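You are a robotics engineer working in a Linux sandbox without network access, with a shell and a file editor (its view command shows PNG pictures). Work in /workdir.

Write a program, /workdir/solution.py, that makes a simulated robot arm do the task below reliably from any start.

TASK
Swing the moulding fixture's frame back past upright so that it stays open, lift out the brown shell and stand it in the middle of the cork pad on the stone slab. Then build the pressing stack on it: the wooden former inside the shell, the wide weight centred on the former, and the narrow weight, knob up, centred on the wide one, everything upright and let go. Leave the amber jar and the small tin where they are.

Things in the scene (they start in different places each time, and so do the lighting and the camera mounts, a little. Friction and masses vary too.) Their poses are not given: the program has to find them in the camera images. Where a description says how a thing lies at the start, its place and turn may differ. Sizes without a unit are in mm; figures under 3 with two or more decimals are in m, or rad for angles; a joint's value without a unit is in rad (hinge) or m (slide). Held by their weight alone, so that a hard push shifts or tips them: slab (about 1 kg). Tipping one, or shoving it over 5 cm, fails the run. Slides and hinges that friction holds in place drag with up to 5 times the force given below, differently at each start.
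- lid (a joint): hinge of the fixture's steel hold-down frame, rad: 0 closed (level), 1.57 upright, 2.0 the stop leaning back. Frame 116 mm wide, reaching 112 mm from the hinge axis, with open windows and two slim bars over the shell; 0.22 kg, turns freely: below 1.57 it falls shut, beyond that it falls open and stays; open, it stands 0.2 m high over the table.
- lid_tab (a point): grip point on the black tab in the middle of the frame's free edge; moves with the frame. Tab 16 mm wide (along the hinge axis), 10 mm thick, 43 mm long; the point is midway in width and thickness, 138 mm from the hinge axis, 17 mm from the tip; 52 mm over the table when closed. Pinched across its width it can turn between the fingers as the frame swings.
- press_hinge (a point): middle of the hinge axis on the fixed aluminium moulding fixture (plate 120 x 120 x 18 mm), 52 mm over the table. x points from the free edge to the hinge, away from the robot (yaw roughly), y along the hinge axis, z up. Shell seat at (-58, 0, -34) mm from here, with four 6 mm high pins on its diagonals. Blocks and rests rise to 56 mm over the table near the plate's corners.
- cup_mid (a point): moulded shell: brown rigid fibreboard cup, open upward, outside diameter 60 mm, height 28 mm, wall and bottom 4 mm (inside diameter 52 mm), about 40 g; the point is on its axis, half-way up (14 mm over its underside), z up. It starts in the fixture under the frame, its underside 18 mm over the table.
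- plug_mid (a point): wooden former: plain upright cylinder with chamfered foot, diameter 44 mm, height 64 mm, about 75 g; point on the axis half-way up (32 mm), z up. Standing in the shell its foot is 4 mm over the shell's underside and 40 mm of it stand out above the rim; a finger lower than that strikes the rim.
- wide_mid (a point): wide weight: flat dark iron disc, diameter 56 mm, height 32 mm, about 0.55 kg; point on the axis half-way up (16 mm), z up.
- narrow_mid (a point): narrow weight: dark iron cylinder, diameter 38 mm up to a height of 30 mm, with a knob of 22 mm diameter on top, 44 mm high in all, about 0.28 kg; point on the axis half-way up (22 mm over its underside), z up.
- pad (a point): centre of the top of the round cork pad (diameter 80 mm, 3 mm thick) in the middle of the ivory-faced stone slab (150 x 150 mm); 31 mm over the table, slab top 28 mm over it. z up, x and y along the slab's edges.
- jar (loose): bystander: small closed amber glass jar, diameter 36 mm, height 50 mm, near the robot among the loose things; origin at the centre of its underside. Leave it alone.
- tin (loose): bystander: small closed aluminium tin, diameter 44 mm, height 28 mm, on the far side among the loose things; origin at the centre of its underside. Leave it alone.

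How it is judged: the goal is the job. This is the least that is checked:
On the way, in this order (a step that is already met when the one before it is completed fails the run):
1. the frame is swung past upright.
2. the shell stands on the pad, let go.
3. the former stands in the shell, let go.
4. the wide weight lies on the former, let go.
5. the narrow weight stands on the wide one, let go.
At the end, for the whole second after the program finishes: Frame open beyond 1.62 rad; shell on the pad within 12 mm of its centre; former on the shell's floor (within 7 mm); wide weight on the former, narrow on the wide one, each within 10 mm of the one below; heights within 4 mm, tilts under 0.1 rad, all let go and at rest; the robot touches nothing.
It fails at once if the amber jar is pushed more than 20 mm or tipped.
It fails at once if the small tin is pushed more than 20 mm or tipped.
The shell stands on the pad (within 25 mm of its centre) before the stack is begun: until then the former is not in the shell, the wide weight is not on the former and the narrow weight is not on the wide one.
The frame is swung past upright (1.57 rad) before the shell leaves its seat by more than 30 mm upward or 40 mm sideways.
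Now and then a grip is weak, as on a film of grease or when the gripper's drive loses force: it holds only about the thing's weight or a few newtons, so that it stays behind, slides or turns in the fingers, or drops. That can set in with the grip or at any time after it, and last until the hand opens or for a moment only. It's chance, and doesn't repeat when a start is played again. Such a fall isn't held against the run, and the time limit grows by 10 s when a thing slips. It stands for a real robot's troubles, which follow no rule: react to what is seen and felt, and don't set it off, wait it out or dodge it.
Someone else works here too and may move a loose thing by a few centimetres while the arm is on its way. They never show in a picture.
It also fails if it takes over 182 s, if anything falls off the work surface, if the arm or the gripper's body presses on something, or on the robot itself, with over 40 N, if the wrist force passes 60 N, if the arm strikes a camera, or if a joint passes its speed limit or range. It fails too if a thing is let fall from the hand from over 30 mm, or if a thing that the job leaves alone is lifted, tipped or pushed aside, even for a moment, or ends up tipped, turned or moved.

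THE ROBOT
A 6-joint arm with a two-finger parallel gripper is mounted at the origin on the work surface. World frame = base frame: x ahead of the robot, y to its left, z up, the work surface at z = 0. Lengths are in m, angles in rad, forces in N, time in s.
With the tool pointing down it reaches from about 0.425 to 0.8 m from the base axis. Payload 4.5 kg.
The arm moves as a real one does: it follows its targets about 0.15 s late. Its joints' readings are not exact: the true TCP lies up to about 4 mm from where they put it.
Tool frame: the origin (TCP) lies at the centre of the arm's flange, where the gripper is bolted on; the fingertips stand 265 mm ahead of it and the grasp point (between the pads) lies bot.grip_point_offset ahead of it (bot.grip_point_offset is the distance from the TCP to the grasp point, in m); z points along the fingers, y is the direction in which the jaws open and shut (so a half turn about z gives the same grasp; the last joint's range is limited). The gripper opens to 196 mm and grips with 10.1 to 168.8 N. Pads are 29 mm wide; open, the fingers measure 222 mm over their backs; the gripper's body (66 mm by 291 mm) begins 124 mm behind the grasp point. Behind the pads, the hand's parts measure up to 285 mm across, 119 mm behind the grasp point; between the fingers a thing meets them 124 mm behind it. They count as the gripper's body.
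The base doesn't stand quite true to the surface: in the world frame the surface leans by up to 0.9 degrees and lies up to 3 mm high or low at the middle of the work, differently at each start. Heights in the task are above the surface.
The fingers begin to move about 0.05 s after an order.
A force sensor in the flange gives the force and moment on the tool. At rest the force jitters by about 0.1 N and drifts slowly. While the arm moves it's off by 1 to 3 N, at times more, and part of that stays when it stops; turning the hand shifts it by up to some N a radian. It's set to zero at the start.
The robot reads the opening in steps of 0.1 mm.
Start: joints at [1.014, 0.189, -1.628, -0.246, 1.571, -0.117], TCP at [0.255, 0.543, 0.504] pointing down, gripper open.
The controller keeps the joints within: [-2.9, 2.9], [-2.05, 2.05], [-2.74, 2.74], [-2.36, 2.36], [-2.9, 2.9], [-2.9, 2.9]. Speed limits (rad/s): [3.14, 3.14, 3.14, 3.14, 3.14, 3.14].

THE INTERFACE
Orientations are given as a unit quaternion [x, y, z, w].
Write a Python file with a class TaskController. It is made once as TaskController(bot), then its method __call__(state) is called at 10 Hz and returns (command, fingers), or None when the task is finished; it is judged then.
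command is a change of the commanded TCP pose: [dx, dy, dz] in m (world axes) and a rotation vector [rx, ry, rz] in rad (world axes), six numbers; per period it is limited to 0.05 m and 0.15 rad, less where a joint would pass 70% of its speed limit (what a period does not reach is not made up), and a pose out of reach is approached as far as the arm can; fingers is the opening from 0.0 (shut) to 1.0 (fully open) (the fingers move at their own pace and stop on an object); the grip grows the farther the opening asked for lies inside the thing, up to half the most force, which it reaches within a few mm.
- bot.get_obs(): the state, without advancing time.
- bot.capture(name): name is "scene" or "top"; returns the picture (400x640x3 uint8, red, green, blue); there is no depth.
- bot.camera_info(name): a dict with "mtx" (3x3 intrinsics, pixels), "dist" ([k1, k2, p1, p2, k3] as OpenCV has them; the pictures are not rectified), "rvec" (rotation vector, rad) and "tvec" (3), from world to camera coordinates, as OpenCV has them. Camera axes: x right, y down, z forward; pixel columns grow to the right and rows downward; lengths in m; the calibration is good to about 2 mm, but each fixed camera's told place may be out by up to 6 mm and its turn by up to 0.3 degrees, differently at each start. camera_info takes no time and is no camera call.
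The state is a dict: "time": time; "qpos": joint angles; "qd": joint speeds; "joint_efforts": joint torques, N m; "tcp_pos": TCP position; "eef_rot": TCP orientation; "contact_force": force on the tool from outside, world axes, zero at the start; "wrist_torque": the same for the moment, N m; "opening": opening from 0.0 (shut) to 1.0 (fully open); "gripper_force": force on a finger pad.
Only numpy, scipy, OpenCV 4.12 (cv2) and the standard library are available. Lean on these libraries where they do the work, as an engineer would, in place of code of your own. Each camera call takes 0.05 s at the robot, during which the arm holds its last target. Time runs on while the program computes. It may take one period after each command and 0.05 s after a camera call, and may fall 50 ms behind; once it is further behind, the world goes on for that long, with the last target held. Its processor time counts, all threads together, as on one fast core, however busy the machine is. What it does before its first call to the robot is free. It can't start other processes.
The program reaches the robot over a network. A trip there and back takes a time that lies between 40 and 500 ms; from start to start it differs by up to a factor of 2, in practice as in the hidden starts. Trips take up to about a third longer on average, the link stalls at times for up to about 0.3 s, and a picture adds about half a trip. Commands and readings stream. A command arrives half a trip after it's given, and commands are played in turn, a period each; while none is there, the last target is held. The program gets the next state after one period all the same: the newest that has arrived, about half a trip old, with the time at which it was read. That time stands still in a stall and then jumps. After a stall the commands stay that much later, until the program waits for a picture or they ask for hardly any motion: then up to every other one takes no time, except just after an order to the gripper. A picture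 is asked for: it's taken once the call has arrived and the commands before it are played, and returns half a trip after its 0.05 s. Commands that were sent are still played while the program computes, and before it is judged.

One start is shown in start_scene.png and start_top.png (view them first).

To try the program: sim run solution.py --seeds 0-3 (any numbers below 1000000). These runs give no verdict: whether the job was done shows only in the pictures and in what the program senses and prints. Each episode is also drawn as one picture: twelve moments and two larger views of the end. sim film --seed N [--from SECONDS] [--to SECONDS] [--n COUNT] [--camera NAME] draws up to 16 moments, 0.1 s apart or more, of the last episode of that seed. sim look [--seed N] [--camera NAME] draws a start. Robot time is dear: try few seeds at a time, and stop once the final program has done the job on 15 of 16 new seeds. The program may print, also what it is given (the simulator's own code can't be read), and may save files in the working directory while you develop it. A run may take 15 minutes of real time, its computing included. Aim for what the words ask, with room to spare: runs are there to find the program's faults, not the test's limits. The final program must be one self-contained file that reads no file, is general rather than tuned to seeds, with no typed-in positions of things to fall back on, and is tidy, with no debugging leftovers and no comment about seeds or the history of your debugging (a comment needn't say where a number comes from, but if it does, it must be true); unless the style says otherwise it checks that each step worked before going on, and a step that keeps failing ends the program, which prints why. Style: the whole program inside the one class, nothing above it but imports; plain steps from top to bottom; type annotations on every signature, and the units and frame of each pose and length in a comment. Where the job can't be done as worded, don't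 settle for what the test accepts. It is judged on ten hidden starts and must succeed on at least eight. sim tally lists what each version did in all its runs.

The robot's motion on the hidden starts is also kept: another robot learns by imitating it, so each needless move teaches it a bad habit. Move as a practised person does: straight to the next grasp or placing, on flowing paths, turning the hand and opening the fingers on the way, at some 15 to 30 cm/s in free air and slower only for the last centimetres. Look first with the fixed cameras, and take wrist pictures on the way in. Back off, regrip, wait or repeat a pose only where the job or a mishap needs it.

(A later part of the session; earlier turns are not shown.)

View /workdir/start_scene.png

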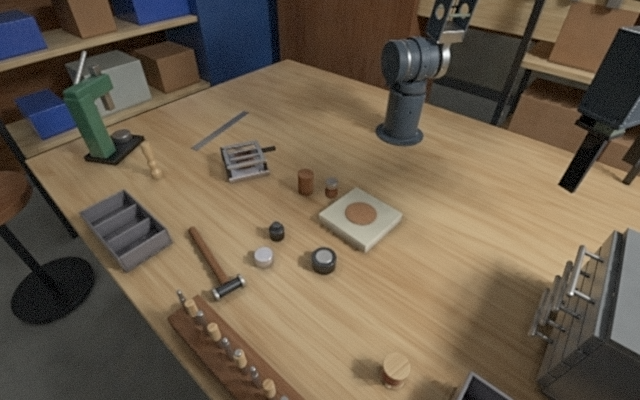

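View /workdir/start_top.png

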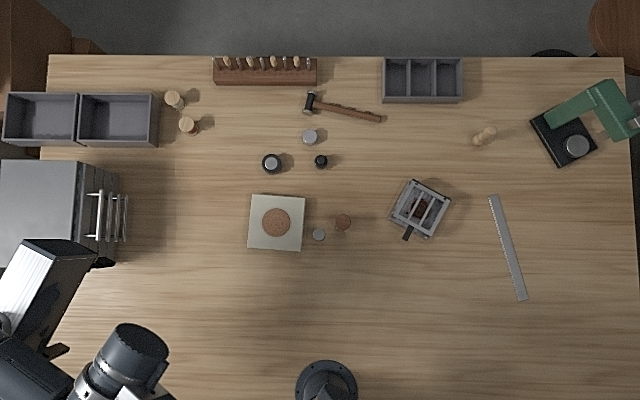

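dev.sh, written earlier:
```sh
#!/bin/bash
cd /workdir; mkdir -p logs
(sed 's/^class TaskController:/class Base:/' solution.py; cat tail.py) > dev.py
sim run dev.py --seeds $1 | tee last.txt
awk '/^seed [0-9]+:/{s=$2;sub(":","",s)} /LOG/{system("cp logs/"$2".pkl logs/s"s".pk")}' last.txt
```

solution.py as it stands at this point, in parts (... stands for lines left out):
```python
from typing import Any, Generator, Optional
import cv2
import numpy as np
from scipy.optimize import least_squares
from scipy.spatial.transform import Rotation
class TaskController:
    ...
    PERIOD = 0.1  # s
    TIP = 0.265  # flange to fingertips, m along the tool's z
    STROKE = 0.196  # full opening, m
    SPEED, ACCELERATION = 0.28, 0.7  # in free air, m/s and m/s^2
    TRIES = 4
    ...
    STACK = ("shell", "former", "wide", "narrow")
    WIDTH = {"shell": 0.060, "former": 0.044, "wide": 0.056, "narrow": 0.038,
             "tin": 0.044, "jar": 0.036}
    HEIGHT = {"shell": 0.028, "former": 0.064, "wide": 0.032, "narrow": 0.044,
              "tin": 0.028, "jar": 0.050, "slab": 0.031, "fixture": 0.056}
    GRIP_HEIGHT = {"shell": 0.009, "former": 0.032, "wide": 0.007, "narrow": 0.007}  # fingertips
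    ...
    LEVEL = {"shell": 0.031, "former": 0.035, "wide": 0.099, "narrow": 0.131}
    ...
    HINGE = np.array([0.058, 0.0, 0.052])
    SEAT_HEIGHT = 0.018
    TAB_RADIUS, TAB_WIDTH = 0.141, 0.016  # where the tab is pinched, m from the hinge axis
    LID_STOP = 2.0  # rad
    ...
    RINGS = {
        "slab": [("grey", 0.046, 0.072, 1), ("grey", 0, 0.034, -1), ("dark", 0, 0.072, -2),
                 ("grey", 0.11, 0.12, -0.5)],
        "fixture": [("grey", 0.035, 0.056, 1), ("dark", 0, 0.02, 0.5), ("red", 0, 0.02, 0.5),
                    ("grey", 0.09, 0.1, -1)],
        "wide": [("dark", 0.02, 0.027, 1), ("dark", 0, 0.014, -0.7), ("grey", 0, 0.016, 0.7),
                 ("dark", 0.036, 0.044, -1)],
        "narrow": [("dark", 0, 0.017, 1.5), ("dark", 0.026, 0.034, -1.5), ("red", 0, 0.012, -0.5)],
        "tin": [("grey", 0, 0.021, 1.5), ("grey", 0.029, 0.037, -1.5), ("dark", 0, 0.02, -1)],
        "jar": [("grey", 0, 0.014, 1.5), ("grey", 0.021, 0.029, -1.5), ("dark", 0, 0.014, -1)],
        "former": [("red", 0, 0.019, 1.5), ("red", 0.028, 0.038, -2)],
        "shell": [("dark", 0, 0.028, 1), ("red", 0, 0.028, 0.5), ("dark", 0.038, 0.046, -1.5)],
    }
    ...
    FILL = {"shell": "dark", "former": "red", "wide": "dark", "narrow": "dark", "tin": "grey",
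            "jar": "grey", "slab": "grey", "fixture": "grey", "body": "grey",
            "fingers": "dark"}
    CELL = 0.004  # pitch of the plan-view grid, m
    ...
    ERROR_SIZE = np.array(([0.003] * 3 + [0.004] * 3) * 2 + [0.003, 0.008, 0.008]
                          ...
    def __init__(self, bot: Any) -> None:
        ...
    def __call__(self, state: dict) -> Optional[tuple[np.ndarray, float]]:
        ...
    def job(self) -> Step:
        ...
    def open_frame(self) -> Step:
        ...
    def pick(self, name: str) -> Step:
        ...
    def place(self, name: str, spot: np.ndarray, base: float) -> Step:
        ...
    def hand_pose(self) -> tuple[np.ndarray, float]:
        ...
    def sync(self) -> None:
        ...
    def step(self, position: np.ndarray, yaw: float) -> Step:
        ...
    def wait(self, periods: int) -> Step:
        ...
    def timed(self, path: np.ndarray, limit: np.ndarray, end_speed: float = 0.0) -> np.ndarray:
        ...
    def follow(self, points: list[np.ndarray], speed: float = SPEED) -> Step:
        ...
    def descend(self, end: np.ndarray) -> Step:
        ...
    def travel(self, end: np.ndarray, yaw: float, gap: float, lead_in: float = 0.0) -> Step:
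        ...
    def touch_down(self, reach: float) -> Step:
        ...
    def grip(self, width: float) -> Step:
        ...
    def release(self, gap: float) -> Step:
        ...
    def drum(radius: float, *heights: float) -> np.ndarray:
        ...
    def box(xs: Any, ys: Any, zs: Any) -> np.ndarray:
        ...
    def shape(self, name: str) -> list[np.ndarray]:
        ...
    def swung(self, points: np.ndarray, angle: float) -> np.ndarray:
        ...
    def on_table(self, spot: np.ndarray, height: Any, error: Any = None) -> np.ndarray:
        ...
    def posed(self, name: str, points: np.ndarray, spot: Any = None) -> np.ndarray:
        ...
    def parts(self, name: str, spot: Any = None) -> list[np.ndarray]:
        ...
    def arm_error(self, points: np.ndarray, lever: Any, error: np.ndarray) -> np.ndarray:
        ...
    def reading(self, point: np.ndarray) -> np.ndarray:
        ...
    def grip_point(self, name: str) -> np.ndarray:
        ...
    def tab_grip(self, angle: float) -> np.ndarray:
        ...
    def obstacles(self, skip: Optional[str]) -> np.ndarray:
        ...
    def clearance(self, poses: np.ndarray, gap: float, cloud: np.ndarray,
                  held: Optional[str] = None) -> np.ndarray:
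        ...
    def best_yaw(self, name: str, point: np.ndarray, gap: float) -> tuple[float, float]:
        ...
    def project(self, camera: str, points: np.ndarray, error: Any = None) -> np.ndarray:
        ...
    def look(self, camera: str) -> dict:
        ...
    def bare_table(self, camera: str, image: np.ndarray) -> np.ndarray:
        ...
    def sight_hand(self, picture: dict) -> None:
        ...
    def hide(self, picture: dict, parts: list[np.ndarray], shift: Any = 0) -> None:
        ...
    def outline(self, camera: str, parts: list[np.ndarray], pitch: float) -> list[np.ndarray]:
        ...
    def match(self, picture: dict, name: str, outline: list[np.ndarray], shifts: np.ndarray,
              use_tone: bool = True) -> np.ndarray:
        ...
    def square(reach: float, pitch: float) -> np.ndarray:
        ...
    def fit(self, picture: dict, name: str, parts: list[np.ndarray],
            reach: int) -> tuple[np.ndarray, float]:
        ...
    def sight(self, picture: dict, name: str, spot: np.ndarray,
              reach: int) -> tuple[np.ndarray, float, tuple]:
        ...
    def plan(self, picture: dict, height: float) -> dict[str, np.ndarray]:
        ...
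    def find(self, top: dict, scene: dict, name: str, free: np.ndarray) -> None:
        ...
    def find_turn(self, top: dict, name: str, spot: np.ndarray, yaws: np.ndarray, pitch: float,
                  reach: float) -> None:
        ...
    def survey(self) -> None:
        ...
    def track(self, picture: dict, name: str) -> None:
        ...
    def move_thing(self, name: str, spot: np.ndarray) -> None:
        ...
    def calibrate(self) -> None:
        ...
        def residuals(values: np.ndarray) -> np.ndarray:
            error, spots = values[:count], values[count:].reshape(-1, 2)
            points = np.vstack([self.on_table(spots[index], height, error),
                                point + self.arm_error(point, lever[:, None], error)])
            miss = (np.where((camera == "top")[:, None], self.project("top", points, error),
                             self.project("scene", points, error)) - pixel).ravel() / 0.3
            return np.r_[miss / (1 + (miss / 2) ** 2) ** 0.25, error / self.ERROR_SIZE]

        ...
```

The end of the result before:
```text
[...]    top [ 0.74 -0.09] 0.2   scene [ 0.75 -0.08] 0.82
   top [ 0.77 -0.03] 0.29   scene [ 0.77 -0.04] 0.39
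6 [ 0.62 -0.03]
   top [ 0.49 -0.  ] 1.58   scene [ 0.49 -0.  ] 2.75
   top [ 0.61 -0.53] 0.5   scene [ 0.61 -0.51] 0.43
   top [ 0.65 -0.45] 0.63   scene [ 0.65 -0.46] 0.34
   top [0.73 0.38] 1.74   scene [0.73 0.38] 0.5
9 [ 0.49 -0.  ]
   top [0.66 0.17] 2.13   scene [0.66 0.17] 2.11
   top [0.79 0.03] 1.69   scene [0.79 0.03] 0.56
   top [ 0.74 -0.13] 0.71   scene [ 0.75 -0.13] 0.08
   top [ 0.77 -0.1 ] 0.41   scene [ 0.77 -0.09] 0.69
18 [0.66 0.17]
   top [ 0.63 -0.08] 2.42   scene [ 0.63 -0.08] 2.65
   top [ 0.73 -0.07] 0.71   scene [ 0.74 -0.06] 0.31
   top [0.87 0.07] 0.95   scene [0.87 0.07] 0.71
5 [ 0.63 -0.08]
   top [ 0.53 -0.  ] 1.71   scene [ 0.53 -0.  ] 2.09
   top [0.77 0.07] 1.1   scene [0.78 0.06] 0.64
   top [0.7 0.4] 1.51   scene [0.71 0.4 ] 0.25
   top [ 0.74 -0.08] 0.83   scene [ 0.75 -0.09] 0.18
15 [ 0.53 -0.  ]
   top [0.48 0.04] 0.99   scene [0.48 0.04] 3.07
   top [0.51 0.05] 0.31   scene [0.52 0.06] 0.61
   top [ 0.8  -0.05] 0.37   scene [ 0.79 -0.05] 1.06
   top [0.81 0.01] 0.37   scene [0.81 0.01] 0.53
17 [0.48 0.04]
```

```bash
cd /workdir; python3 - <<'E'
s=open('solution.py').read()
s=s.replace("return np.r_[miss / (1 + (miss / 2) ** 2) ** 0.25, error / self.ERROR_SIZE]","miss = 2 * np.sign(miss) * np.sqrt(np.log1p((miss / 2) ** 2))  # discounts outliers\n            return np.r_[miss, error / self.ERROR_SIZE]")
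open('solution.py','w').write(s)
E
cat > show.py <<'E'
import pickle,sys,numpy as np
from scipy.spatial.transform import Rotation as R
np.set_printoptions(precision=1,suppress=True,linewidth=200,floatmode='fixed')
d=pickle.load(open('logs/s%s.pk'%sys.argv[1],'rb'));a,b=(map(float,sys.argv[2:4]) if len(sys.argv)>2 else (0,999))
for i,(st,g,y,gap,w,cpu) in enumerate(d['log']):
    if a<=st['time']<=b:
        tip=st['tcp_pos']+.265*R.from_quat(st['eef_rot']).as_matrix()[:,2]
        print('%.1f'%st['time'],g*1e3,'%.1f'%(tip[2]*1e3),'y%.2f'%y,st['contact_force'],'%.1f/%.1f %.1fN'%(gap*1e3,st['opening']*196,st['gripper_force']),w.replace('/step','')[-22:],'cpu%.2f'%cpu if cpu>.05 else '')
E
./dev.sh 0; python3 show.py 0 0 24
```

```text
seed 0: ran (37.46 s, 0.67 s of it while the program computed)
  peaks (forces smoothed over 0.04 s; joint_speed as a share of its limit): {'wrist_N': 10.75, 'joint_speed': 0.31}
  printed:
    LOG 548994
seed 0 drawn, picture: /workdir/pics/film_34_0.png
1 run
0.0 [255.2 542.5 241.5] 238.0 y1.13 [0.0 0.0 0.0] 196.0/196.0 0.0N open_frame/travel cpu0.60
0.8 [255.2 542.5 249.8] 238.0 y1.13 [-0.2  0.1  0.3] 196.0/196.0 0.0N open_frame/travel 
0.9 [257.1 538.6 254.3] 238.8 y1.11 [ 0.0 -0.3 -1.7] 45.0/196.0 0.0N open_frame/travel 
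1.0 [261.7 528.8 257.2] 243.3 y1.07 [ 0.3  0.7 -1.9] 45.0/196.0 0.0N open_frame/travel 
1.1 [268.8 513.9 258.6] 250.2 y1.00 [-0.7  1.4 -0.3] 45.0/182.3 0.0N open_frame/travel 
1.2 [277.8 494.9 258.1] 255.4 y0.92 [ 0.4  2.8 -0.5] 45.0/161.2 0.0N open_frame/travel 
1.3 [287.0 475.4 255.7] 258.5 y0.83 [-1.6  1.4  0.0] 45.0/139.1 0.0N open_frame/travel 
1.4 [296.1 456.1 251.6] 259.4 y0.75 [ 0.6  2.1 -0.5] 45.0/115.2 0.0N open_frame/travel 
1.5 [305.2 437.0 245.8] 258.4 y0.66 [ 2.9  0.4 -0.4] 45.0/93.0 0.0N open_frame/travel 
1.6 [314.1 418.2 238.2] 255.7 y0.58 [3.0 0.7 0.7] 45.0/70.9 0.0N open_frame/travel 
1.7 [322.8 399.9 228.4] 251.2 y0.50 [ 4.3 -0.8 -0.0] 45.0/50.5 0.0N open_frame/travel 
1.8 [331.1 382.3 216.2] 245.6 y0.42 [ 3.6 -1.6 -0.2] 45.0/45.8 0.0N open_frame/travel 
1.9 [338.9 365.9 201.3] 236.8 y0.35 [ 5.5 -2.9  0.3] 45.0/45.0 0.0N open_frame/travel 
2.0 [345.9 351.1 183.2] 226.3 y0.28 [ 5.8 -3.7  0.7] 45.0/45.0 0.0N open_frame/travel 
2.1 [351.7 338.7 161.7] 213.4 y0.23 [ 6.3 -3.3  0.6] 45.0/45.0 0.0N open_frame/travel 
2.2 [356.0 329.6 137.3] 199.2 y0.19 [ 4.8 -4.7 -0.1] 45.0/45.0 0.0N open_frame/travel 
2.3 [358.3 324.7 114.4] 181.2 y0.16 [ 6.9 -3.9  1.7] 45.0/45.0 0.0N open_frame/travel 
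2.4 [359.2 323.0  97.7] 157.5 y0.16 [ 8.3 -6.3 -0.1] 45.0/45.0 0.0N open_frame/travel 
2.5 [359.3 322.6  89.2] 134.2 y0.15 [ 6.9 -7.6 -1.5] 45.0/45.0 0.0N open_frame/travel 
2.6 [359.4 322.5  83.6] 113.6 y0.15 [ 8.0 -6.9 -2.0] 45.0/45.0 0.0N open_frame/travel 
2.7 [359.1 322.9  80.7] 99.4 y0.15 [ 7.5 -5.9 -2.4] 45.0/45.0 0.0N n_frame/descend/follow cpu0.07
3.0 [358.5 323.5  72.5] 85.3 y0.15 [ 8.0 -5.5  0.2] 45.0/45.0 0.0N n_frame/descend/follow 
3.1 [358.2 323.8  63.3] 84.0 y0.15 [ 7.9 -6.6  0.6] 45.0/45.0 0.0N n_frame/descend/follow 
3.2 [358.1 323.9  54.2] 78.9 y0.15 [ 7.9 -6.4  1.6] 45.0/45.0 0.0N n_frame/descend/follow 
3.3 [358.1 323.9  46.0] 71.5 y0.15 [ 7.3 -6.6 -0.1] 45.0/45.0 0.0N n_frame/descend/follow 
3.4 [358.1 323.9  43.0] 62.6 y0.15 [ 7.0 -6.0  0.6] 45.0/45.0 0.0N n_frame/descend/follow 
3.5 [358.1 323.9  43.0] 53.8 y0.15 [ 7.8 -5.8 -1.6] 45.0/45.0 0.0N open_frame/grip/wait 
3.6 [358.1 323.9  43.0] 46.9 y0.15 [ 7.2 -6.1 -1.7] 15.5/45.0 0.0N open_frame/grip/wait 
3.8 [358.1 323.9  43.0] 44.5 y0.15 [ 7.5 -5.7 -1.4] 15.5/44.7 0.0N open_frame/grip/wait 
3.8 [358.1 323.9  43.0] 44.1 y0.15 [ 7.4 -6.3 -0.3] 15.5/31.3 0.0N open_frame/grip/wait 
4.0 [358.1 323.9  43.0] 44.0 y0.15 [ 7.4 -6.1 -0.2] 15.5/17.3 0.0N open_frame/grip/wait 
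4.0 [358.1 323.9  43.0] 44.0 y0.15 [ 7.8 -5.2 -0.9] 15.5/15.9 15.7N open_frame/grip/wait 
4.1 [358.2 323.9  47.8] 44.0 y0.15 [ 7.5 -5.4  0.0] 15.5/15.9 16.6N open_frame/follow 
4.2 [358.8 323.9  56.5] 44.0 y0.15 [ 7.3 -5.5  0.9] 15.5/15.9 16.6N open_frame/follow 
4.3 [361.3 324.1  72.4] 45.2 y0.15 [13.7 -2.2 -5.0] 15.5/15.9 16.5N open_frame/follow 
4.5 [366.0 324.6  89.4] 50.9 y0.15 [14.7 -2.9 -5.9] 15.5/15.9 16.6N open_frame/follow 
4.5 [372.8 325.4 105.6] 61.2 y0.15 [10.7 -1.9 -5.8] 15.5/15.9 16.6N open_frame/follow 
4.7 [381.5 326.6 120.8] 75.5 y0.15 [ 6.8 -4.8 -4.6] 15.5/15.9 16.8N open_frame/follow 
4.8 [392.0 328.0 134.9] 91.2 y0.15 [ 3.0 -7.3 -2.3] 15.5/15.9 16.9N open_frame/follow 
4.8 [404.2 329.8 147.5] 106.8 y0.15 [ 1.4 -8.1 -1.8] 15.5/15.9 17.0N open_frame/follow 
5.0 [417.9 331.8 158.4] 121.6 y0.15 [ 0.4 -7.9  0.3] 15.5/15.9 17.1N open_frame/follow 
5.0 [432.7 333.9 167.6] 135.5 y0.15 [ 1.9 -8.1 -1.1] 15.5/15.9 17.0N open_frame/follow 
5.1 [448.6 336.3 174.8] 147.8 y0.15 [ 3.8 -8.4 -4.7] 15.5/15.9 16.8N open_frame/follow 
5.2 [465.3 338.8 180.0] 158.9 y0.15 [ 5.0 -8.3 -1.0] 15.5/15.9 16.7N open_frame/follow 
5.3 [482.4 341.5 183.0] 168.7 y0.15 [ 4.5 -7.8  2.0] 15.5/15.9 16.5N open_frame/follow 
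5.5 [499.8 344.2 183.9] 175.6 y0.15 [ 4.1 -7.6  1.6] 15.5/15.9 16.3N open_frame/follow 
5.5 [517.1 346.9 182.5] 180.2 y0.15 [ 4.9 -7.5  1.9] 15.5/15.9 16.3N open_frame/follow 
5.7 [532.8 349.3 179.4] 183.2 y0.15 [ 4.5 -7.7  2.7] 15.5/15.9 16.2N open_frame/follow 
5.7 [541.0 350.6 176.9] 183.7 y0.15 [ 6.3 -7.6  3.3] 15.5/15.9 16.2N open_frame/follow 
5.8 [545.5 351.4 175.4] 182.1 y0.15 [ 7.7 -6.6  1.6] 15.5/15.9 16.3N open_frame/follow 
6.0 [545.5 351.4 175.4] 179.5 y0.15 [ 8.6 -5.4  2.0] 15.5/15.9 16.3N open_frame/wait 
6.0 [545.5 351.4 175.4] 177.2 y0.15 [ 6.8 -3.5  1.0] 15.5/15.9 16.4N open_frame/wait 
6.2 [545.5 351.4 175.4] 176.1 y0.15 [ 6.4 -2.5 -0.1] 50.0/15.9 16.4N pen_frame/release/wait 
6.2 [545.5 351.4 175.4] 175.8 y0.15 [ 5.2 -2.0 -1.3] 50.0/15.9 16.3N pen_frame/release/wait 
6.3 [545.5 351.4 175.4] 176.0 y0.15 [ 7.6 -5.5  0.1] 50.0/31.2 0.0N pen_frame/release/wait 
6.5 [545.5 351.4 179.0] 176.2 y0.15 [ 7.5 -5.5 -0.1] 50.0/47.0 0.0N pick/travel 
6.5 [545.5 351.4 189.4] 176.2 y0.15 [ 7.5 -5.6 -0.2] 50.0/49.6 0.0N pick/travel 
6.7 [545.4 351.3 204.3] 176.8 y0.15 [ 7.9 -5.6 -1.7] 86.0/49.9 0.0N pick/travel 
6.8 [539.3 350.5 215.3] 182.1 y0.15 [ 7.2 -5.9 -1.9] 86.0/50.3 0.0N pick/travel 
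6.8 [523.9 348.4 221.0] 193.8 y0.15 [ 9.3 -5.5 -0.2] 86.0/65.3 0.0N pick/travel 
6.9 [502.4 345.6 217.5] 205.7 y0.15 [ 9.1 -5.8  0.6] 86.0/81.7 0.0N pick/travel 
7.0 [480.4 342.6 203.1] 216.1 y0.15 [ 9.5 -6.2  2.0] 86.0/85.4 0.0N pick/travel 
7.1 [463.4 340.3 181.2] 220.0 y0.15 [ 8.3 -5.2  3.1] 86.0/86.0 0.0N pick/travel 
7.2 [451.9 338.8 155.8] 214.5 y0.15 [ 8.4 -5.5  0.7] 86.0/86.0 0.0N pick/travel 
7.3 [444.8 337.8 128.8] 199.5 y0.15 [ 8.2 -6.9  1.9] 86.0/86.0 0.0N pick/travel 
7.5 [441.4 337.4 104.6] 175.6 y0.15 [ 6.9 -4.6 -0.1] 86.0/86.0 0.0N pick/travel 
7.5 [440.3 337.2  87.4] 151.1 y0.15 [ 7.5 -5.3  0.2] 86.0/86.0 0.0N pick/travel 
7.7 [440.1 337.2  78.5] 125.7 y0.15 [ 6.1 -6.8 -1.0] 86.0/86.0 0.0N pick/travel 
7.8 [440.0 337.2  73.2] 104.0 y0.15 [ 6.6 -6.0 -1.2] 86.0/86.0 0.0N pick/travel 
7.8 [439.7 337.2  69.8] 89.1 y0.15 [ 8.2 -5.9 -1.0] 86.0/86.0 0.0N pick/descend/follow cpu0.10
8.3 [439.0 337.2  60.9] 74.6 y0.15 [ 8.0 -6.1  0.8] 86.0/86.0 0.0N pick/descend/follow 
8.3 [438.8 337.2  51.1] 73.3 y0.15 [ 7.2 -6.9  1.8] 86.0/86.0 0.0N pick/descend/follow 
8.4 [438.7 337.2  41.4] 68.3 y0.15 [ 7.1 -5.8  1.7] 86.0/86.0 0.0N pick/descend/follow 
8.6 [438.7 337.2  32.4] 59.7 y0.15 [ 7.4 -5.9  0.1] 86.0/86.0 0.0N pick/descend/follow 
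8.7 [438.7 337.2  29.0] 49.3 y0.15 [ 7.2 -7.4 -0.6] 86.0/86.0 0.0N pick/descend/follow 
8.8 [438.7 337.2  29.0] 40.6 y0.15 [ 8.6 -5.4 -0.6] 86.0/86.0 0.0N pick/grip/wait 
8.8 [438.7 337.2  29.0] 33.5 y0.15 [ 7.0 -5.6 -1.3] 59.5/86.0 0.0N pick/grip/wait 
9.0 [438.7 337.2  29.0] 30.4 y0.15 [ 7.1 -6.8 -0.3] 59.5/85.7 0.0N pick/grip/wait 
9.1 [438.7 337.2  29.0] 30.1 y0.15 [ 6.7 -6.6  0.1] 59.5/70.6 0.0N pick/grip/wait 
9.2 [438.7 337.2  29.0] 30.0 y0.15 [ 7.0 -6.6  0.2] 59.5/60.9 0.0N pick/grip/wait 
9.3 [438.7 337.2  29.0] 30.0 y0.15 [ 6.7 -6.7  0.3] 59.5/59.6 0.0N pick/grip/wait 
9.4 [438.7 337.2  29.0] 29.9 y0.15 [ 7.0 -6.5  0.3] 59.2/59.5 0.0N pick/grip/wait 
9.4 [438.7 337.2  29.0] 29.9 y0.15 [ 7.0 -6.7  0.2] 59.2/59.5 0.0N pick/grip/wait 
9.6 [438.7 337.2  29.0] 29.9 y0.15 [ 7.2 -6.5  0.3] 59.2/59.2 0.0N pick/grip/wait 
9.7 [438.7 337.2  29.0] 29.8 y0.15 [ 7.0 -7.0  0.4] 58.9/59.2 0.0N pick/grip/wait 
9.8 [438.7 337.2  29.0] 29.8 y0.15 [ 7.0 -7.1  0.3] 58.9/59.2 0.0N pick/grip/wait 
9.8 [438.7 337.2  29.0] 29.8 y0.15 [ 7.3 -7.0  0.6] 58.9/59.0 0.1N pick/grip/wait 
10.0 [438.7 337.2  29.0] 29.8 y0.15 [ 7.1 -7.1  0.6] 58.6/58.9 0.1N pick/grip/wait 
10.1 [438.7 337.2  29.0] 29.8 y0.15 [ 6.8 -7.2  0.3] 58.6/58.9 0.0N pick/grip/wait 
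10.2 [438.7 337.2  29.0] 29.8 y0.15 [ 7.0 -7.0  0.4] 58.6/58.7 0.0N pick/grip/wait 
10.3 [438.7 337.2  29.0] 29.8 y0.15 [ 6.8 -7.0  0.6] 58.3/58.6 0.4N pick/grip/wait 
10.4 [438.7 337.2  29.0] 29.8 y0.15 [ 7.0 -7.2  0.7] 58.3/58.6 0.4N pick/grip/wait 
10.5 [438.7 337.2  29.0] 29.8 y0.15 [ 6.9 -7.1  1.0] 58.3/58.5 5.1N pick/grip/wait 
10.6 [438.7 337.2  29.0] 29.8 y0.15 [ 6.7 -7.0  1.0] 58.0/58.5 6.0N pick/grip/wait 
10.7 [438.7 337.2  29.0] 29.8 y0.15 [ 7.2 -7.2  0.9] 58.0/58.5 6.0N pick/grip/wait 
10.8 [438.7 337.2  29.0] 29.8 y0.15 [ 6.8 -6.9  0.9] 58.0/58.4 13.7N pick/grip/wait 
10.9 [438.7 337.2  32.5] 29.8 y0.15 [ 7.2 -7.0  1.0] 58.0/58.4 14.3N place/travel 
11.0 [438.7 337.1  43.2] 29.8 y0.15 [ 7.0 -7.1  0.8] 58.0/58.4 14.3N place/travel 
11.1 [439.0 334.2  60.2] 29.8 y0.15 [ 7.6 -6.8 -0.1] 58.0/58.4 14.3N place/travel 
11.2 [440.0 323.1  81.6] 32.0 y0.15 [ 6.3 -5.7 -3.6] 58.0/58.4 14.3N place/travel 
11.3 [441.9 303.3 101.1] 41.3 y0.15 [ 6.5 -6.3 -2.2] 58.0/58.4 14.3N place/travel 
11.4 [444.2 279.8 116.0] 56.6 y0.15 [ 6.8 -5.1 -2.3] 58.0/58.4 14.3N place/travel 
11.4 [446.6 254.4 127.3] 74.4 y0.15 [ 7.4 -4.6 -2.6] 58.0/58.4 14.3N place/travel 
11.6 [449.1 228.0 136.1] 94.2 y0.15 [ 6.8 -4.5 -0.9] 58.0/58.4 14.3N place/travel 
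11.7 [451.7 201.1 142.8] 112.4 y0.15 [ 7.9 -5.9  1.1] 58.0/58.4 14.3N place/travel 
11.8 [454.3 173.7 147.9] 123.9 y0.15 [ 7.6 -6.9  0.2] 58.0/58.4 14.3N place/travel 
11.9 [456.9 146.1 151.5] 134.4 y0.15 [ 6.2 -6.3  0.2] 58.0/58.4 14.3N place/travel 
12.0 [459.5 118.4 153.8] 141.8 y0.15 [ 8.9 -5.9 -1.3] 58.0/58.4 14.3N place/travel 
12.1 [462.2  90.6 154.9] 147.3 y0.15 [ 7.7 -4.3 -1.4] 58.0/58.4 14.3N place/travel 
12.2 [464.8  62.8 154.8] 151.1 y0.15 [ 9.3 -6.0 -0.9] 58.0/58.4 14.3N place/travel 
12.2 [467.5  35.0 153.5] 153.9 y0.15 [ 7.2 -3.9 -0.6] 58.0/58.4 14.3N place/travel 
12.4 [470.1   7.4 150.9] 155.5 y0.15 [ 8.4 -4.6 -1.2] 58.0/58.4 14.3N place/travel 
12.5 [472.8 -20.2 146.9] 155.7 y0.15 [ 6.5 -5.0  0.8] 58.0/58.4 14.3N place/travel 
12.6 [475.4 -47.4 141.1] 154.5 y0.15 [ 6.8 -3.8 -0.9] 58.0/58.4 14.3N place/travel 
12.7 [477.9 -74.1 133.3] 152.9 y0.15 [ 8.0 -6.5  0.2] 58.0/58.4 14.3N place/travel 
12.8 [480.4 -99.8 122.8] 149.7 y0.15 [ 5.9 -6.0  1.2] 58.0/58.4 14.3N place/travel 
12.9 [ 482.6 -123.5  108.2] 144.1 y0.15 [ 6.9 -6.3 -0.5] 58.0/58.4 14.3N place/travel 
12.9 [ 484.2 -140.4   90.0] 137.5 y0.15 [ 7.6 -7.1  0.9] 58.0/58.4 14.3N place/travel 
13.1 [ 484.9 -147.3   73.2] 126.8 y0.15 [ 8.0 -5.7  1.2] 58.0/58.4 14.3N place/travel 
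13.2 [ 485.0 -148.3   61.8] 114.6 y0.15 [ 9.0 -7.1  0.2] 58.0/58.4 14.3N place/travel 
13.2 [ 485.0 -148.3   54.8] 98.1 y0.15 [ 7.6 -7.7 -0.9] 58.0/58.4 14.3N place/travel 
13.4 [ 485.0 -148.3   49.4] 80.1 y0.15 [ 8.4 -7.7 -1.4] 58.0/58.4 14.3N place/travel 
13.5 [ 485.0 -148.3   45.2] 67.4 y0.15 [ 7.0 -6.1 -0.7] 58.0/58.4 14.3N place/travel 
13.6 [ 485.0 -148.3   42.1] 58.8 y0.15 [ 7.2 -6.3 -1.3] 58.0/58.4 14.3N place/travel 
13.7 [ 485.0 -148.3   40.3] 53.1 y0.15 [ 7.0 -6.6 -1.5] 58.0/58.4 14.3N place/travel 
13.8 [ 485.0 -148.3   39.0] 47.9 y0.15 [ 8.0 -6.0 -1.0] 58.0/58.4 14.3N place/travel 
13.8 [ 485.0 -148.3   38.4] 44.6 y0.15 [ 7.1 -5.7  0.1] 58.0/58.4 14.3N place/touch_down 
14.0 [ 485.0 -148.3   37.8] 41.9 y0.15 [ 5.8 -5.7  0.3] 58.0/58.4 14.3N place/touch_down 
14.1 [ 485.0 -148.3   37.2] 40.5 y0.15 [ 7.0 -5.2 -0.5] 58.0/58.4 14.3N place/touch_down 
14.2 [ 485.0 -148.3   36.6] 39.5 y0.15 [ 7.3 -5.5 -0.2] 58.0/58.4 14.3N place/touch_down 
14.3 [ 485.0 -148.3   37.6] 38.9 y0.15 [ 5.6 -5.1  4.5] 58.0/58.4 14.4N place/touch_down 
14.3 [ 485.0 -148.3   37.6] 38.9 y0.15 [ 5.4 -4.9  8.4] 78.0/58.4 14.4N place/release/wait 
14.4 [ 485.0 -148.3   37.6] 38.9 y0.15 [ 5.1 -5.2  9.7] 78.0/58.4 14.4N place/release/wait 
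14.6 [ 485.0 -148.3   37.6] 38.5 y0.15 [ 7.0 -6.6 -0.5] 78.0/64.4 0.0N place/release/wait 
14.7 [ 485.0 -148.3   40.8] 38.1 y0.15 [ 7.2 -6.4 -0.7] 78.0/76.1 0.0N pick/travel 
14.8 [ 485.0 -148.3   50.0] 38.0 y0.15 [ 7.5 -6.3 -0.7] 78.0/77.8 0.0N pick/travel 
14.9 [ 484.9 -148.0   64.7] 38.1 y0.15 [ 7.4 -6.6 -1.1] 70.0/77.9 0.0N pick/travel 
15.0 [ 483.1 -141.6   78.7] 40.6 y0.15 [ 6.9 -5.7 -1.6] 70.0/78.0 0.0N pick/travel 
15.1 [ 478.5 -125.5   91.4] 47.9 y0.15 [ 7.0 -7.1 -0.7] 70.0/73.9 0.0N pick/travel 
15.2 [ 471.9 -102.3  100.8] 61.4 y0.15 [ 6.8 -7.2 -1.4] 70.0/70.4 0.0N pick/travel 
15.2 [464.8 -77.6 106.6] 74.2 y0.15 [ 8.4 -7.8 -0.6] 70.0/70.1 0.0N pick/travel 
15.3 [457.7 -52.5 109.9] 87.6 y0.15 [ 8.7 -9.1 -0.9] 70.0/70.0 0.0N pick/travel 
15.4 [450.5 -27.3 111.3] 98.3 y0.15 [ 8.6 -5.8  1.5] 70.0/70.0 0.0N pick/travel 
15.6 [443.3  -2.0 110.9] 105.8 y0.15 [ 8.3 -8.0  0.5] 70.0/70.0 0.0N pick/travel 
15.7 [436.2  22.9 108.3] 109.9 y0.15 [ 9.7 -7.2 -0.7] 70.0/70.0 0.0N pick/travel 
15.8 [430.4  43.1 103.7] 111.9 y0.15 [ 9.3 -5.9 -0.5] 70.0/70.0 0.0N pick/travel 
15.9 [426.6  56.7  97.5] 111.8 y0.15 [ 8.5 -5.3 -0.2] 70.0/70.0 0.0N pick/travel 
15.9 [424.9  62.5  90.8] 109.7 y0.15 [ 7.3 -5.2  0.2] 70.0/70.0 0.0N pick/travel 
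16.1 [424.7  63.1  87.7] 105.5 y0.15 [ 7.8 -5.5 -0.7] 70.0/70.0 0.0N pick/travel 
16.1 [425.2  62.9  85.9] 101.1 y0.15 [ 7.8 -4.8 -0.7] 70.0/70.0 0.0N pick/descend/follow cpu0.08
16.7 [425.2  62.9  77.8] 88.7 y0.15 [ 7.8 -5.9  0.0] 70.0/70.0 0.0N pick/descend/follow 
16.8 [425.3  62.9  68.7] 87.4 y0.15 [ 7.3 -6.1  0.5] 70.0/70.0 0.0N pick/descend/follow 
16.9 [425.3  62.9  59.6] 83.2 y0.15 [ 8.1 -6.2  1.3] 70.0/70.0 0.0N pick/descend/follow 
17.0 [425.3  62.9  50.5] 75.6 y0.15 [ 6.8 -7.1  0.1] 70.0/70.0 0.0N pick/descend/follow 
17.1 [425.3  62.9  41.4] 66.0 y0.15 [ 7.7 -6.5  0.5] 70.0/70.0 0.0N pick/descend/follow 
17.2 [425.3  62.9  33.3] 56.9 y0.15 [ 7.3 -5.8  0.4] 70.0/70.0 0.0N pick/descend/follow 
17.3 [425.3  62.9  30.3] 47.8 y0.15 [ 7.8 -6.6 -0.1] 70.0/70.0 0.0N pick/descend/follow 
17.4 [425.3  62.9  30.3] 39.2 y0.15 [ 7.9 -6.7 -1.0] 70.0/70.0 0.0N pick/grip/wait 
17.5 [425.3  62.9  30.3] 33.4 y0.15 [ 6.9 -6.8 -1.5] 43.5/70.0 0.0N pick/grip/wait 
17.6 [425.3  62.9  30.3] 30.7 y0.15 [ 6.7 -6.5 -1.8] 43.5/70.0 0.0N pick/grip/wait 
17.7 [425.3  62.9  30.3] 30.2 y0.15 [ 6.7 -6.6 -1.0] 43.5/54.7 0.0N pick/grip/wait 
17.8 [425.3  62.9  30.3] 30.1 y0.15 [ 6.5 -6.3 -1.0] 43.5/44.8 0.2N pick/grip/wait 
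17.9 [425.3  62.9  30.3] 30.1 y0.15 [ 6.4 -6.3 -0.0] 43.5/43.8 6.3N pick/grip/wait 
18.0 [425.3  62.9  33.7] 30.1 y0.15 [ 6.3 -6.3  0.2] 43.5/43.7 8.3N place/travel 
18.1 [425.3  62.9  43.8] 30.1 y0.15 [ 6.2 -6.3  0.7] 43.5/43.7 8.3N place/travel 
18.2 [426.0  60.6  60.2] 30.4 y0.15 [ 7.0 -6.0 -3.4] 43.5/43.7 8.3N place/travel 
18.3 [428.7  50.8  80.9] 35.2 y0.15 [ 7.1 -6.5 -2.9] 43.5/43.7 8.3N place/travel 
18.4 [434.0  32.2  99.7] 47.4 y0.15 [ 6.9 -5.2 -1.2] 43.5/43.7 8.3N place/travel 
18.5 [440.5   9.3 113.1] 62.7 y0.15 [ 7.0 -4.3 -1.7] 43.5/43.7 8.3N place/travel 
18.6 [447.6 -15.4 122.1] 83.3 y0.15 [ 6.6 -3.2  0.3] 43.5/43.7 8.3N place/travel 
18.7 [454.9 -41.1 127.9] 100.2 y0.15 [ 7.0 -5.2 -1.3] 43.5/43.7 8.3N place/travel 
18.8 [462.3 -67.2 130.9] 112.8 y0.15 [ 7.4 -5.4  0.6] 43.5/43.7 8.3N place/travel 
18.9 [469.7 -93.5 131.2] 121.0 y0.15 [ 7.4 -3.7 -0.6] 43.5/43.7 8.3N place/travel 
19.0 [ 476.8 -118.4  128.5] 127.6 y0.15 [ 6.9 -5.0 -0.8] 43.5/43.7 8.3N place/travel 
19.1 [ 482.0 -136.8  122.9] 130.2 y0.15 [ 5.3 -6.4 -0.3] 43.5/43.7 8.3N place/travel 
19.2 [ 484.9 -146.8  115.0] 129.7 y0.15 [ 6.0 -6.6  0.5] 43.5/43.7 8.3N place/travel 
19.3 [ 485.3 -148.1  106.1] 126.1 y0.15 [ 6.3 -7.7 -1.0] 43.5/43.7 8.3N place/travel 
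19.4 [ 485.3 -148.1   98.9] 120.7 y0.15 [ 7.1 -9.2 -2.4] 43.5/43.7 8.3N place/travel 
19.5 [ 485.3 -148.1   92.7] 112.5 y0.15 [ 7.5 -7.2 -0.4] 43.5/43.7 8.3N place/travel 
19.6 [ 485.3 -148.1   87.3] 105.3 y0.15 [ 8.7 -6.3 -0.7] 43.5/43.7 8.3N place/travel 
19.7 [ 485.3 -148.1   82.6] 98.1 y0.15 [ 6.8 -4.9 -0.6] 43.5/43.7 8.3N place/travel 
19.8 [ 485.3 -148.1   78.5] 91.3 y0.15 [ 7.6 -6.1 -0.7] 43.5/43.7 8.3N place/travel 
19.9 [ 485.3 -148.1   75.0] 86.0 y0.15 [ 6.9 -6.7 -1.6] 43.5/43.7 8.3N place/travel 
20.0 [ 485.3 -148.1   71.9] 81.4 y0.15 [ 7.4 -6.3 -0.2] 43.5/43.7 8.3N place/travel 
20.1 [ 485.3 -148.1   69.2] 77.5 y0.15 [ 8.1 -5.5 -1.1] 43.5/43.7 8.3N place/travel 
20.2 [ 485.3 -148.1   67.9] 74.3 y0.15 [ 7.9 -6.4 -0.6] 43.5/43.7 8.3N place/travel 
20.3 [ 485.3 -148.1   66.7] 71.2 y0.15 [ 7.8 -6.1 -1.1] 43.5/43.7 8.3N place/travel 
20.4 [ 485.3 -148.1   65.4] 68.9 y0.15 [ 7.1 -6.6 -1.2] 43.5/43.7 8.3N place/travel 
20.5 [ 485.3 -148.1   64.8] 67.5 y0.15 [ 7.9 -6.3 -1.0] 43.5/43.7 8.3N place/touch_down 
20.6 [ 485.3 -148.1   64.2] 66.2 y0.15 [ 8.4 -6.3 -0.9] 43.5/43.7 8.3N place/touch_down 
20.7 [ 485.3 -148.1   63.6] 65.1 y0.15 [ 8.4 -5.8 -1.3] 43.5/43.7 8.3N place/touch_down 
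20.8 [ 485.3 -148.1   63.0] 64.4 y0.15 [ 7.7 -5.7 -0.5] 43.5/43.7 8.3N place/touch_down 
20.9 [ 485.3 -148.1   62.4] 63.8 y0.15 [ 7.8 -6.2 -0.2] 43.5/43.7 8.3N place/touch_down 
21.0 [ 485.3 -148.1   61.8] 63.2 y0.15 [ 6.3 -6.0  2.4] 43.5/43.7 8.4N place/touch_down 
21.1 [ 485.3 -148.1   62.8] 63.2 y0.15 [ 6.4 -5.6  6.4] 43.5/43.7 8.5N place/touch_down 
21.2 [ 485.3 -148.1   62.8] 63.1 y0.15 [ 6.0 -5.3  9.9] 62.0/43.7 8.5N place/release/wait 
21.3 [ 485.3 -148.1   62.8] 63.1 y0.15 [ 5.9 -5.2  9.5] 62.0/43.7 8.5N place/release/wait 
21.4 [ 485.3 -148.1   66.3] 62.4 y0.15 [ 7.0 -5.5  0.8] 62.0/56.5 0.0N pick/travel 
21.5 [ 485.3 -148.1   75.8] 62.1 y0.15 [ 7.5 -5.8  0.5] 62.0/61.4 0.0N pick/travel 
21.6 [ 485.3 -148.1   90.8] 62.7 y0.15 [ 7.8 -5.3 -2.4] 62.0/62.0 0.0N pick/travel 
21.7 [ 485.4 -148.0  102.0] 68.3 y0.15 [ 7.8 -5.2 -2.9] 82.0/62.0 0.0N pick/travel 
21.8 [ 490.7 -143.0  109.3] 78.2 y0.16 [ 8.1 -4.7 -0.4] 82.0/62.0 0.0N pick/travel 
21.9 [ 502.1 -132.1  115.0] 92.0 y0.17 [ 7.1 -6.5  1.7] 82.0/76.3 0.0N pick/travel 
22.0 [ 518.6 -116.4  119.2] 101.3 y0.19 [ 6.1 -5.9 -0.3] 82.0/81.2 0.0N pick/travel 
22.1 [537.7 -98.3 121.7] 108.8 y0.21 [ 6.6 -8.1 -0.8] 82.0/81.9 0.0N pick/travel 
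22.2 [556.9 -80.0 122.8] 115.8 y0.23 [ 5.8 -6.4 -0.1] 82.0/81.9 0.0N pick/travel 
22.3 [576.1 -61.8 122.6] 119.9 y0.25 [ 6.6 -5.7  1.0] 82.0/82.0 0.0N pick/travel 
22.4 [595.3 -43.5 121.3] 122.2 y0.27 [ 6.6 -3.4 -0.3] 82.0/82.0 0.0N pick/travel 
22.5 [614.4 -25.3 118.9] 123.1 y0.29 [ 5.6 -4.7 -0.4] 82.0/82.0 0.0N pick/travel 
22.6 [633.5  -7.2 115.3] 122.7 y0.31 [ 6.2 -5.0  1.4] 82.0/82.0 0.0N pick/travel 
22.7 [652.3  10.7 110.1] 121.2 y0.34 [ 7.0 -5.1  0.2] 82.0/82.0 0.0N pick/travel 
22.8 [670.8  28.3 102.9] 118.8 y0.36 [ 5.6 -4.6  1.9] 82.0/82.0 0.0N pick/travel 
22.9 [688.4  45.0  92.6] 114.6 y0.38 [ 7.8 -2.5 -0.2] 82.0/82.0 0.0N pick/travel 
23.0 [701.6  57.6  79.8] 108.9 y0.39 [ 4.5 -4.9  0.1] 82.0/82.0 0.0N pick/travel 
23.1 [708.3  64.0  66.9] 101.7 y0.40 [ 5.8 -4.5  1.9] 82.0/82.0 0.0N pick/travel 
23.2 [710.1  65.7  57.9] 89.8 y0.40 [ 6.3 -1.8 -0.1] 82.0/82.0 0.0N pick/travel 
23.3 [710.3  65.9  54.3] 78.1 y0.40 [ 6.8 -2.2  0.4] 82.0/82.0 0.0N pick/travel 
23.4 [710.5  66.2  51.4] 66.3 y0.40 [ 6.9 -2.7 -0.9] 82.0/82.0 0.0N pick/descend/follow cpu0.10
23.8 [710.9  66.9  43.5] 54.5 y0.40 [ 6.0 -4.5  0.4] 82.0/82.0 0.0N pick/descend/follow 
23.9 [711.2  67.3  34.5] 53.5 y0.40 [ 6.0 -4.3  0.3] 82.0/82.0 0.0N pick/descend/follow 
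23.9 [711.3  67.4  25.5] 49.9 y0.40 [ 7.0 -3.8  0.7] 82.0/82.0 0.0N pick/descend/follow
```

View /workdir/pics/film_34_0.png

```bash
cd /workdir; python3 show.py 0 24 99 | grep -E "touch|grip|release"; cat > ev.py <<'E'
import pickle,sys,numpy as np,cv2,solution
np.set_printoptions(precision=2,suppress=True,linewidth=200)
class Bot:
    grip_point_offset=.2538
    def __init__(s,d):s.d=d;s.k=0
    def camera_info(s,n):return s.d['info'][n]
    def capture(s,n):return s.d['pics'][s.k][1]
    def get_obs(s):return s.d['pics'][s.k][2]
def load(seed):
    d=pickle.load(open('logs/s%s.pk'%seed,'rb'));b=Bot(d);c=solution.TaskController(b)
    for b.k in(0,1):c.look(d['pics'][b.k][0])
    c.__dict__.update(d['end']);return d,b,c
if __name__=='__main__':
  for seed in sys.argv[1:]:
    d,b,c=load(seed);print(seed,c.error*1e3)
    for cam,p,l,px in c.hand_marks: print(cam,round(l,2),p,c.project(cam,p+c.arm_error(p,l,c.error))-px)
    for m in c.marks: print(m[:2],c.project(m[0],c.on_table(c.at[m[1]],m[2]))-m[3])
E
python3 ev.py 0
```

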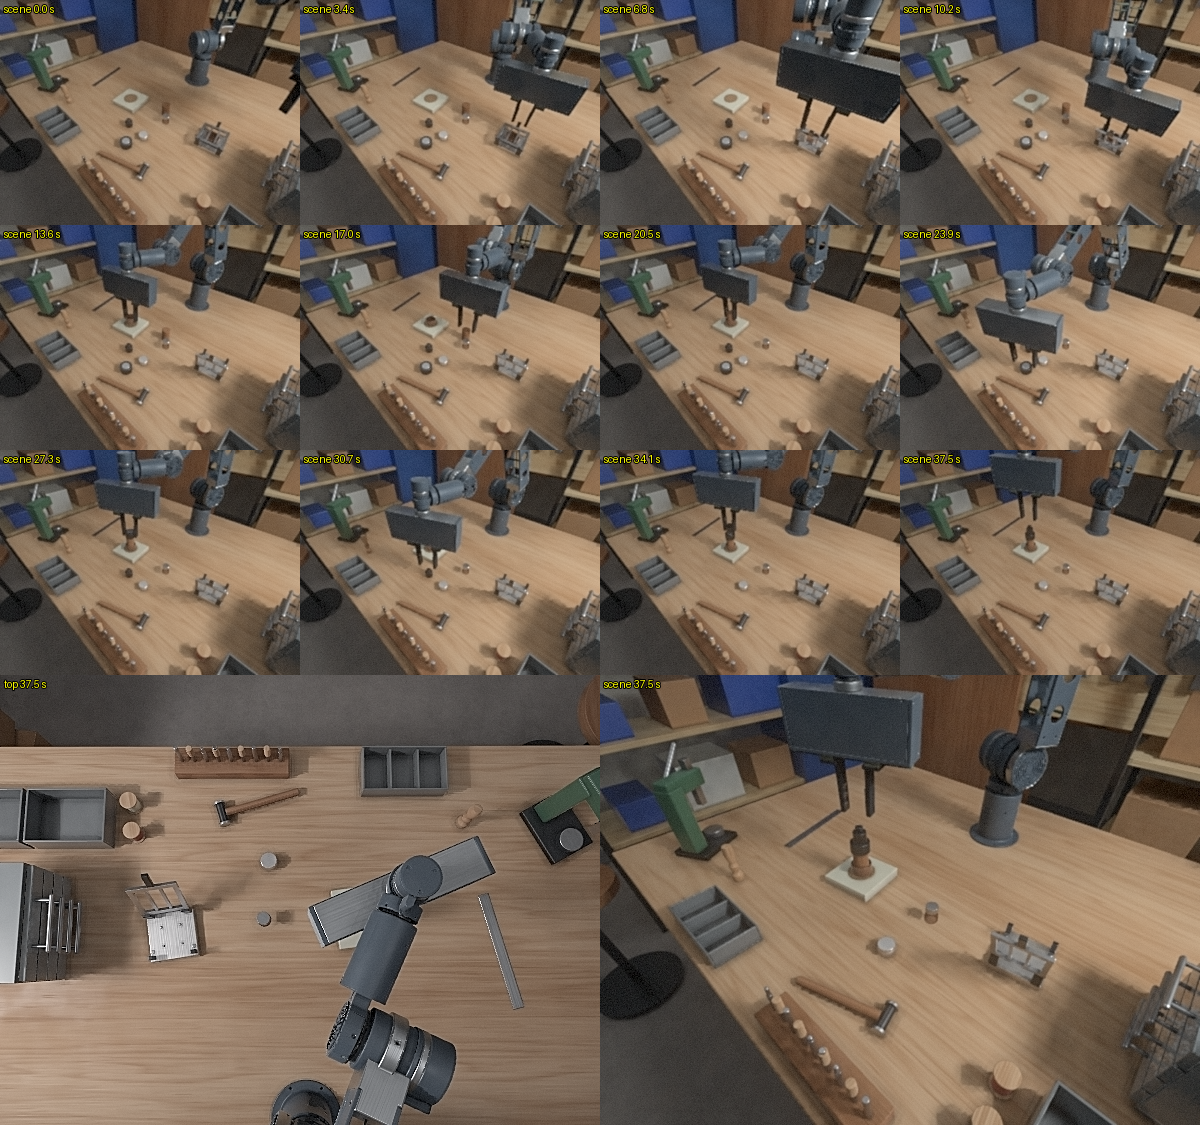

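```text
24.4 [711.3  67.5   5.7] 14.9 y0.40 [ 6.9 -4.0  0.4] 82.0/82.0 0.0N pick/grip/wait 
24.5 [711.3  67.5   5.7] 8.0 y0.40 [ 5.1 -4.1 -1.2] 55.5/82.0 0.0N pick/grip/wait 
24.6 [711.3  67.5   5.7] 5.8 y0.40 [ 5.7 -2.7 -0.2] 55.5/81.7 0.0N pick/grip/wait 
24.6 [711.3  67.5   5.7] 5.6 y0.40 [ 5.6 -2.8  0.5] 55.5/68.3 0.0N pick/grip/wait 
24.8 [711.3  67.5   5.7] 5.6 y0.40 [ 5.4 -2.8  0.3] 55.5/57.1 0.0N pick/grip/wait 
24.9 [711.3  67.5   5.7] 5.6 y0.40 [ 6.1 -4.0  0.7] 55.5/55.7 6.1N pick/grip/wait 
27.4 [ 484.5 -147.6  105.1] 113.0 y0.40 [ 6.5 -3.5 -7.1] 55.5/55.7 8.1N place/touch_down 
27.4 [ 484.5 -147.6  104.5] 109.8 y0.40 [ 6.5 -3.5 -6.3] 55.5/55.7 8.1N place/touch_down 
27.6 [ 484.5 -147.6  103.9] 107.4 y0.40 [ 6.0 -3.1 -6.9] 55.5/55.7 8.1N place/touch_down 
27.7 [ 484.5 -147.6  103.3] 105.9 y0.40 [ 5.9 -3.1 -7.0] 55.5/55.7 8.1N place/touch_down 
27.8 [ 484.5 -147.6  102.7] 105.1 y0.40 [ 5.7 -3.7 -6.8] 55.5/55.7 8.1N place/touch_down 
27.9 [ 484.5 -147.6  102.1] 104.4 y0.40 [ 5.6 -3.6 -6.7] 55.5/55.7 8.1N place/touch_down 
28.0 [ 484.5 -147.6  101.5] 103.8 y0.40 [ 5.5 -3.7 -6.9] 55.5/55.7 8.1N place/touch_down 
28.1 [ 484.5 -147.6  102.5] 103.7 y0.40 [ 4.6 -3.0 -0.9] 55.5/55.7 8.2N place/touch_down 
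28.2 [ 484.5 -147.6  102.5] 103.6 y0.40 [ 4.1 -2.3  4.4] 74.0/55.7 8.3N place/release/wait 
28.2 [ 484.5 -147.6  102.5] 103.6 y0.40 [ 3.1 -2.2  8.6] 74.0/55.7 8.4N place/release/wait 
28.4 [ 484.5 -147.6  102.5] 103.6 y0.40 [ 3.4 -2.3 10.3] 74.0/55.7 8.4N place/release/wait 
28.4 [ 484.5 -147.6  102.5] 103.5 y0.40 [ 6.5 -3.2  3.5] 74.0/56.0 1.1N place/release/wait 
28.4 [ 484.5 -147.6  102.5] 103.5 y0.40 [ 6.5 -3.2  3.5] 74.0/56.0 1.1N place/release/wait 
28.4 [ 484.5 -147.6  102.5] 103.5 y0.40 [ 6.5 -3.2  3.5] 74.0/56.0 1.1N place/release/wait 
31.6 [622.0 -14.4   5.2] 14.6 y0.40 [ 6.1 -4.3 -0.3] 64.0/64.0 0.0N pick/grip/wait 
31.7 [622.0 -14.4   5.2] 8.4 y0.40 [ 6.2 -2.7 -1.4] 37.5/64.0 0.0N pick/grip/wait 
31.8 [622.0 -14.4   5.2] 5.5 y0.40 [ 6.2 -3.4 -0.3] 37.5/64.0 0.0N pick/grip/wait 
31.9 [622.0 -14.4   5.2] 5.1 y0.40 [ 6.6 -3.7  0.3] 37.5/50.3 0.0N pick/grip/wait 
32.0 [622.0 -14.4   5.2] 5.1 y0.40 [ 6.7 -3.7  0.3] 37.5/38.9 0.0N pick/grip/wait 
32.1 [622.0 -14.4   5.2] 5.1 y0.40 [ 6.4 -3.9  0.9] 37.5/37.7 5.8N pick/grip/wait 
34.3 [ 484.6 -147.5  137.4] 140.5 y0.40 [ 6.3 -3.6 -2.9] 37.5/37.7 8.5N place/touch_down 
34.4 [ 484.6 -147.5  136.8] 138.8 y0.40 [ 6.9 -4.1 -3.2] 37.5/37.7 8.5N place/touch_down 
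34.5 [ 484.6 -147.5  136.2] 137.7 y0.40 [ 6.5 -4.0 -1.9] 37.5/37.7 8.5N place/touch_down 
34.6 [ 484.6 -147.5  135.6] 137.0 y0.40 [ 6.3 -3.8 -1.9] 37.5/37.7 8.5N place/touch_down 
34.7 [ 484.6 -147.5  135.0] 136.4 y0.40 [ 6.2 -3.4 -1.3] 37.5/37.7 8.5N place/touch_down 
34.8 [ 484.6 -147.5  134.4] 135.8 y0.40 [ 6.3 -3.5 -2.0] 37.5/37.7 8.5N place/touch_down 
34.9 [ 484.6 -147.5  135.4] 135.6 y0.40 [ 5.7 -2.8  2.3] 37.5/37.7 8.6N place/touch_down 
35.0 [ 484.6 -147.5  135.4] 135.5 y0.40 [ 5.2 -2.9  6.1] 56.0/37.7 8.7N place/release/wait 
35.1 [ 484.6 -147.5  135.4] 135.5 y0.40 [ 6.9 -3.5  3.0] 56.0/38.0 1.1N place/release/wait 
0 [-0.4  -0.59  4.51 -4.15  0.86 -5.92 -0.68  2.75 -1.9   3.53  4.76 -5.6   0.12 -2.17 11.15  1.05 -0.75  1.59 -1.6  -0.13]
top 0.21 [0.36 0.32 0.3 ] [ 0.37 -0.34]
scene 0.21 [0.36 0.32 0.29] [0.07 0.32]
scene 0.04 [0.36 0.32 0.12] [-0.18  0.09]
top 0.21 [0.44 0.34 0.28] [0.47 0.45]
scene 0.21 [0.44 0.34 0.28] [0.21 0.15]
scene 0.04 [0.44 0.34 0.11] [ 0.17 -0.42]
top 0.21 [0.43 0.06 0.3 ] [-1.44  0.52]
scene 0.21 [0.43 0.06 0.29] [-0.23 -0.09]
scene 0.04 [0.43 0.06 0.12] [0.   0.16]
top 0.21 [0.71 0.07 0.26] [-0.46 -0.3 ]
scene 0.21 [0.71 0.07 0.26] [0.01 0.13]
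scene 0.04 [0.71 0.07 0.09] [ 0.24 -0.05]
top 0.21 [ 0.62 -0.01  0.28] [-0.02 -0.05]
scene 0.21 [ 0.62 -0.01  0.27] [-0.38 -0.38]
scene 0.04 [ 0.62 -0.01  0.1 ] [ 0.01 -0.03]
scene 0.21 [ 0.48 -0.15  0.42] [-1.  -2.1]
scene 0.04 [ 0.48 -0.15  0.25] [-0.57 -3.33]
top 0.21 [ 0.48 -0.15  0.42] [ 1.43 -0.75]
('top', 'slab') [-0.09  0.09]
('scene', 'slab') [-0.13 -0.01]
('top', 'fixture') [-0.15  0.39]
('scene', 'fixture') [-0.31  0.23]
('top', 'wide 9') [ 0.15 -0.17]
('scene', 'wide 9') [0.18 0.  ]
('top', 'narrow 10') [0.09 0.12]
('scene', 'narrow 10') [-0.01  0.2 ]
('top', 'tin') [-0.06 -0.26]
('scene', 'tin') [ 0.09 -0.23]
('top', 'jar') [ 0.39 -0.13]
('scene', 'jar') [0.35 0.1 ]
('top', 'former 8') [-0.61 -0.01]
('scene', 'former 8') [-0.24 -0.52]
```

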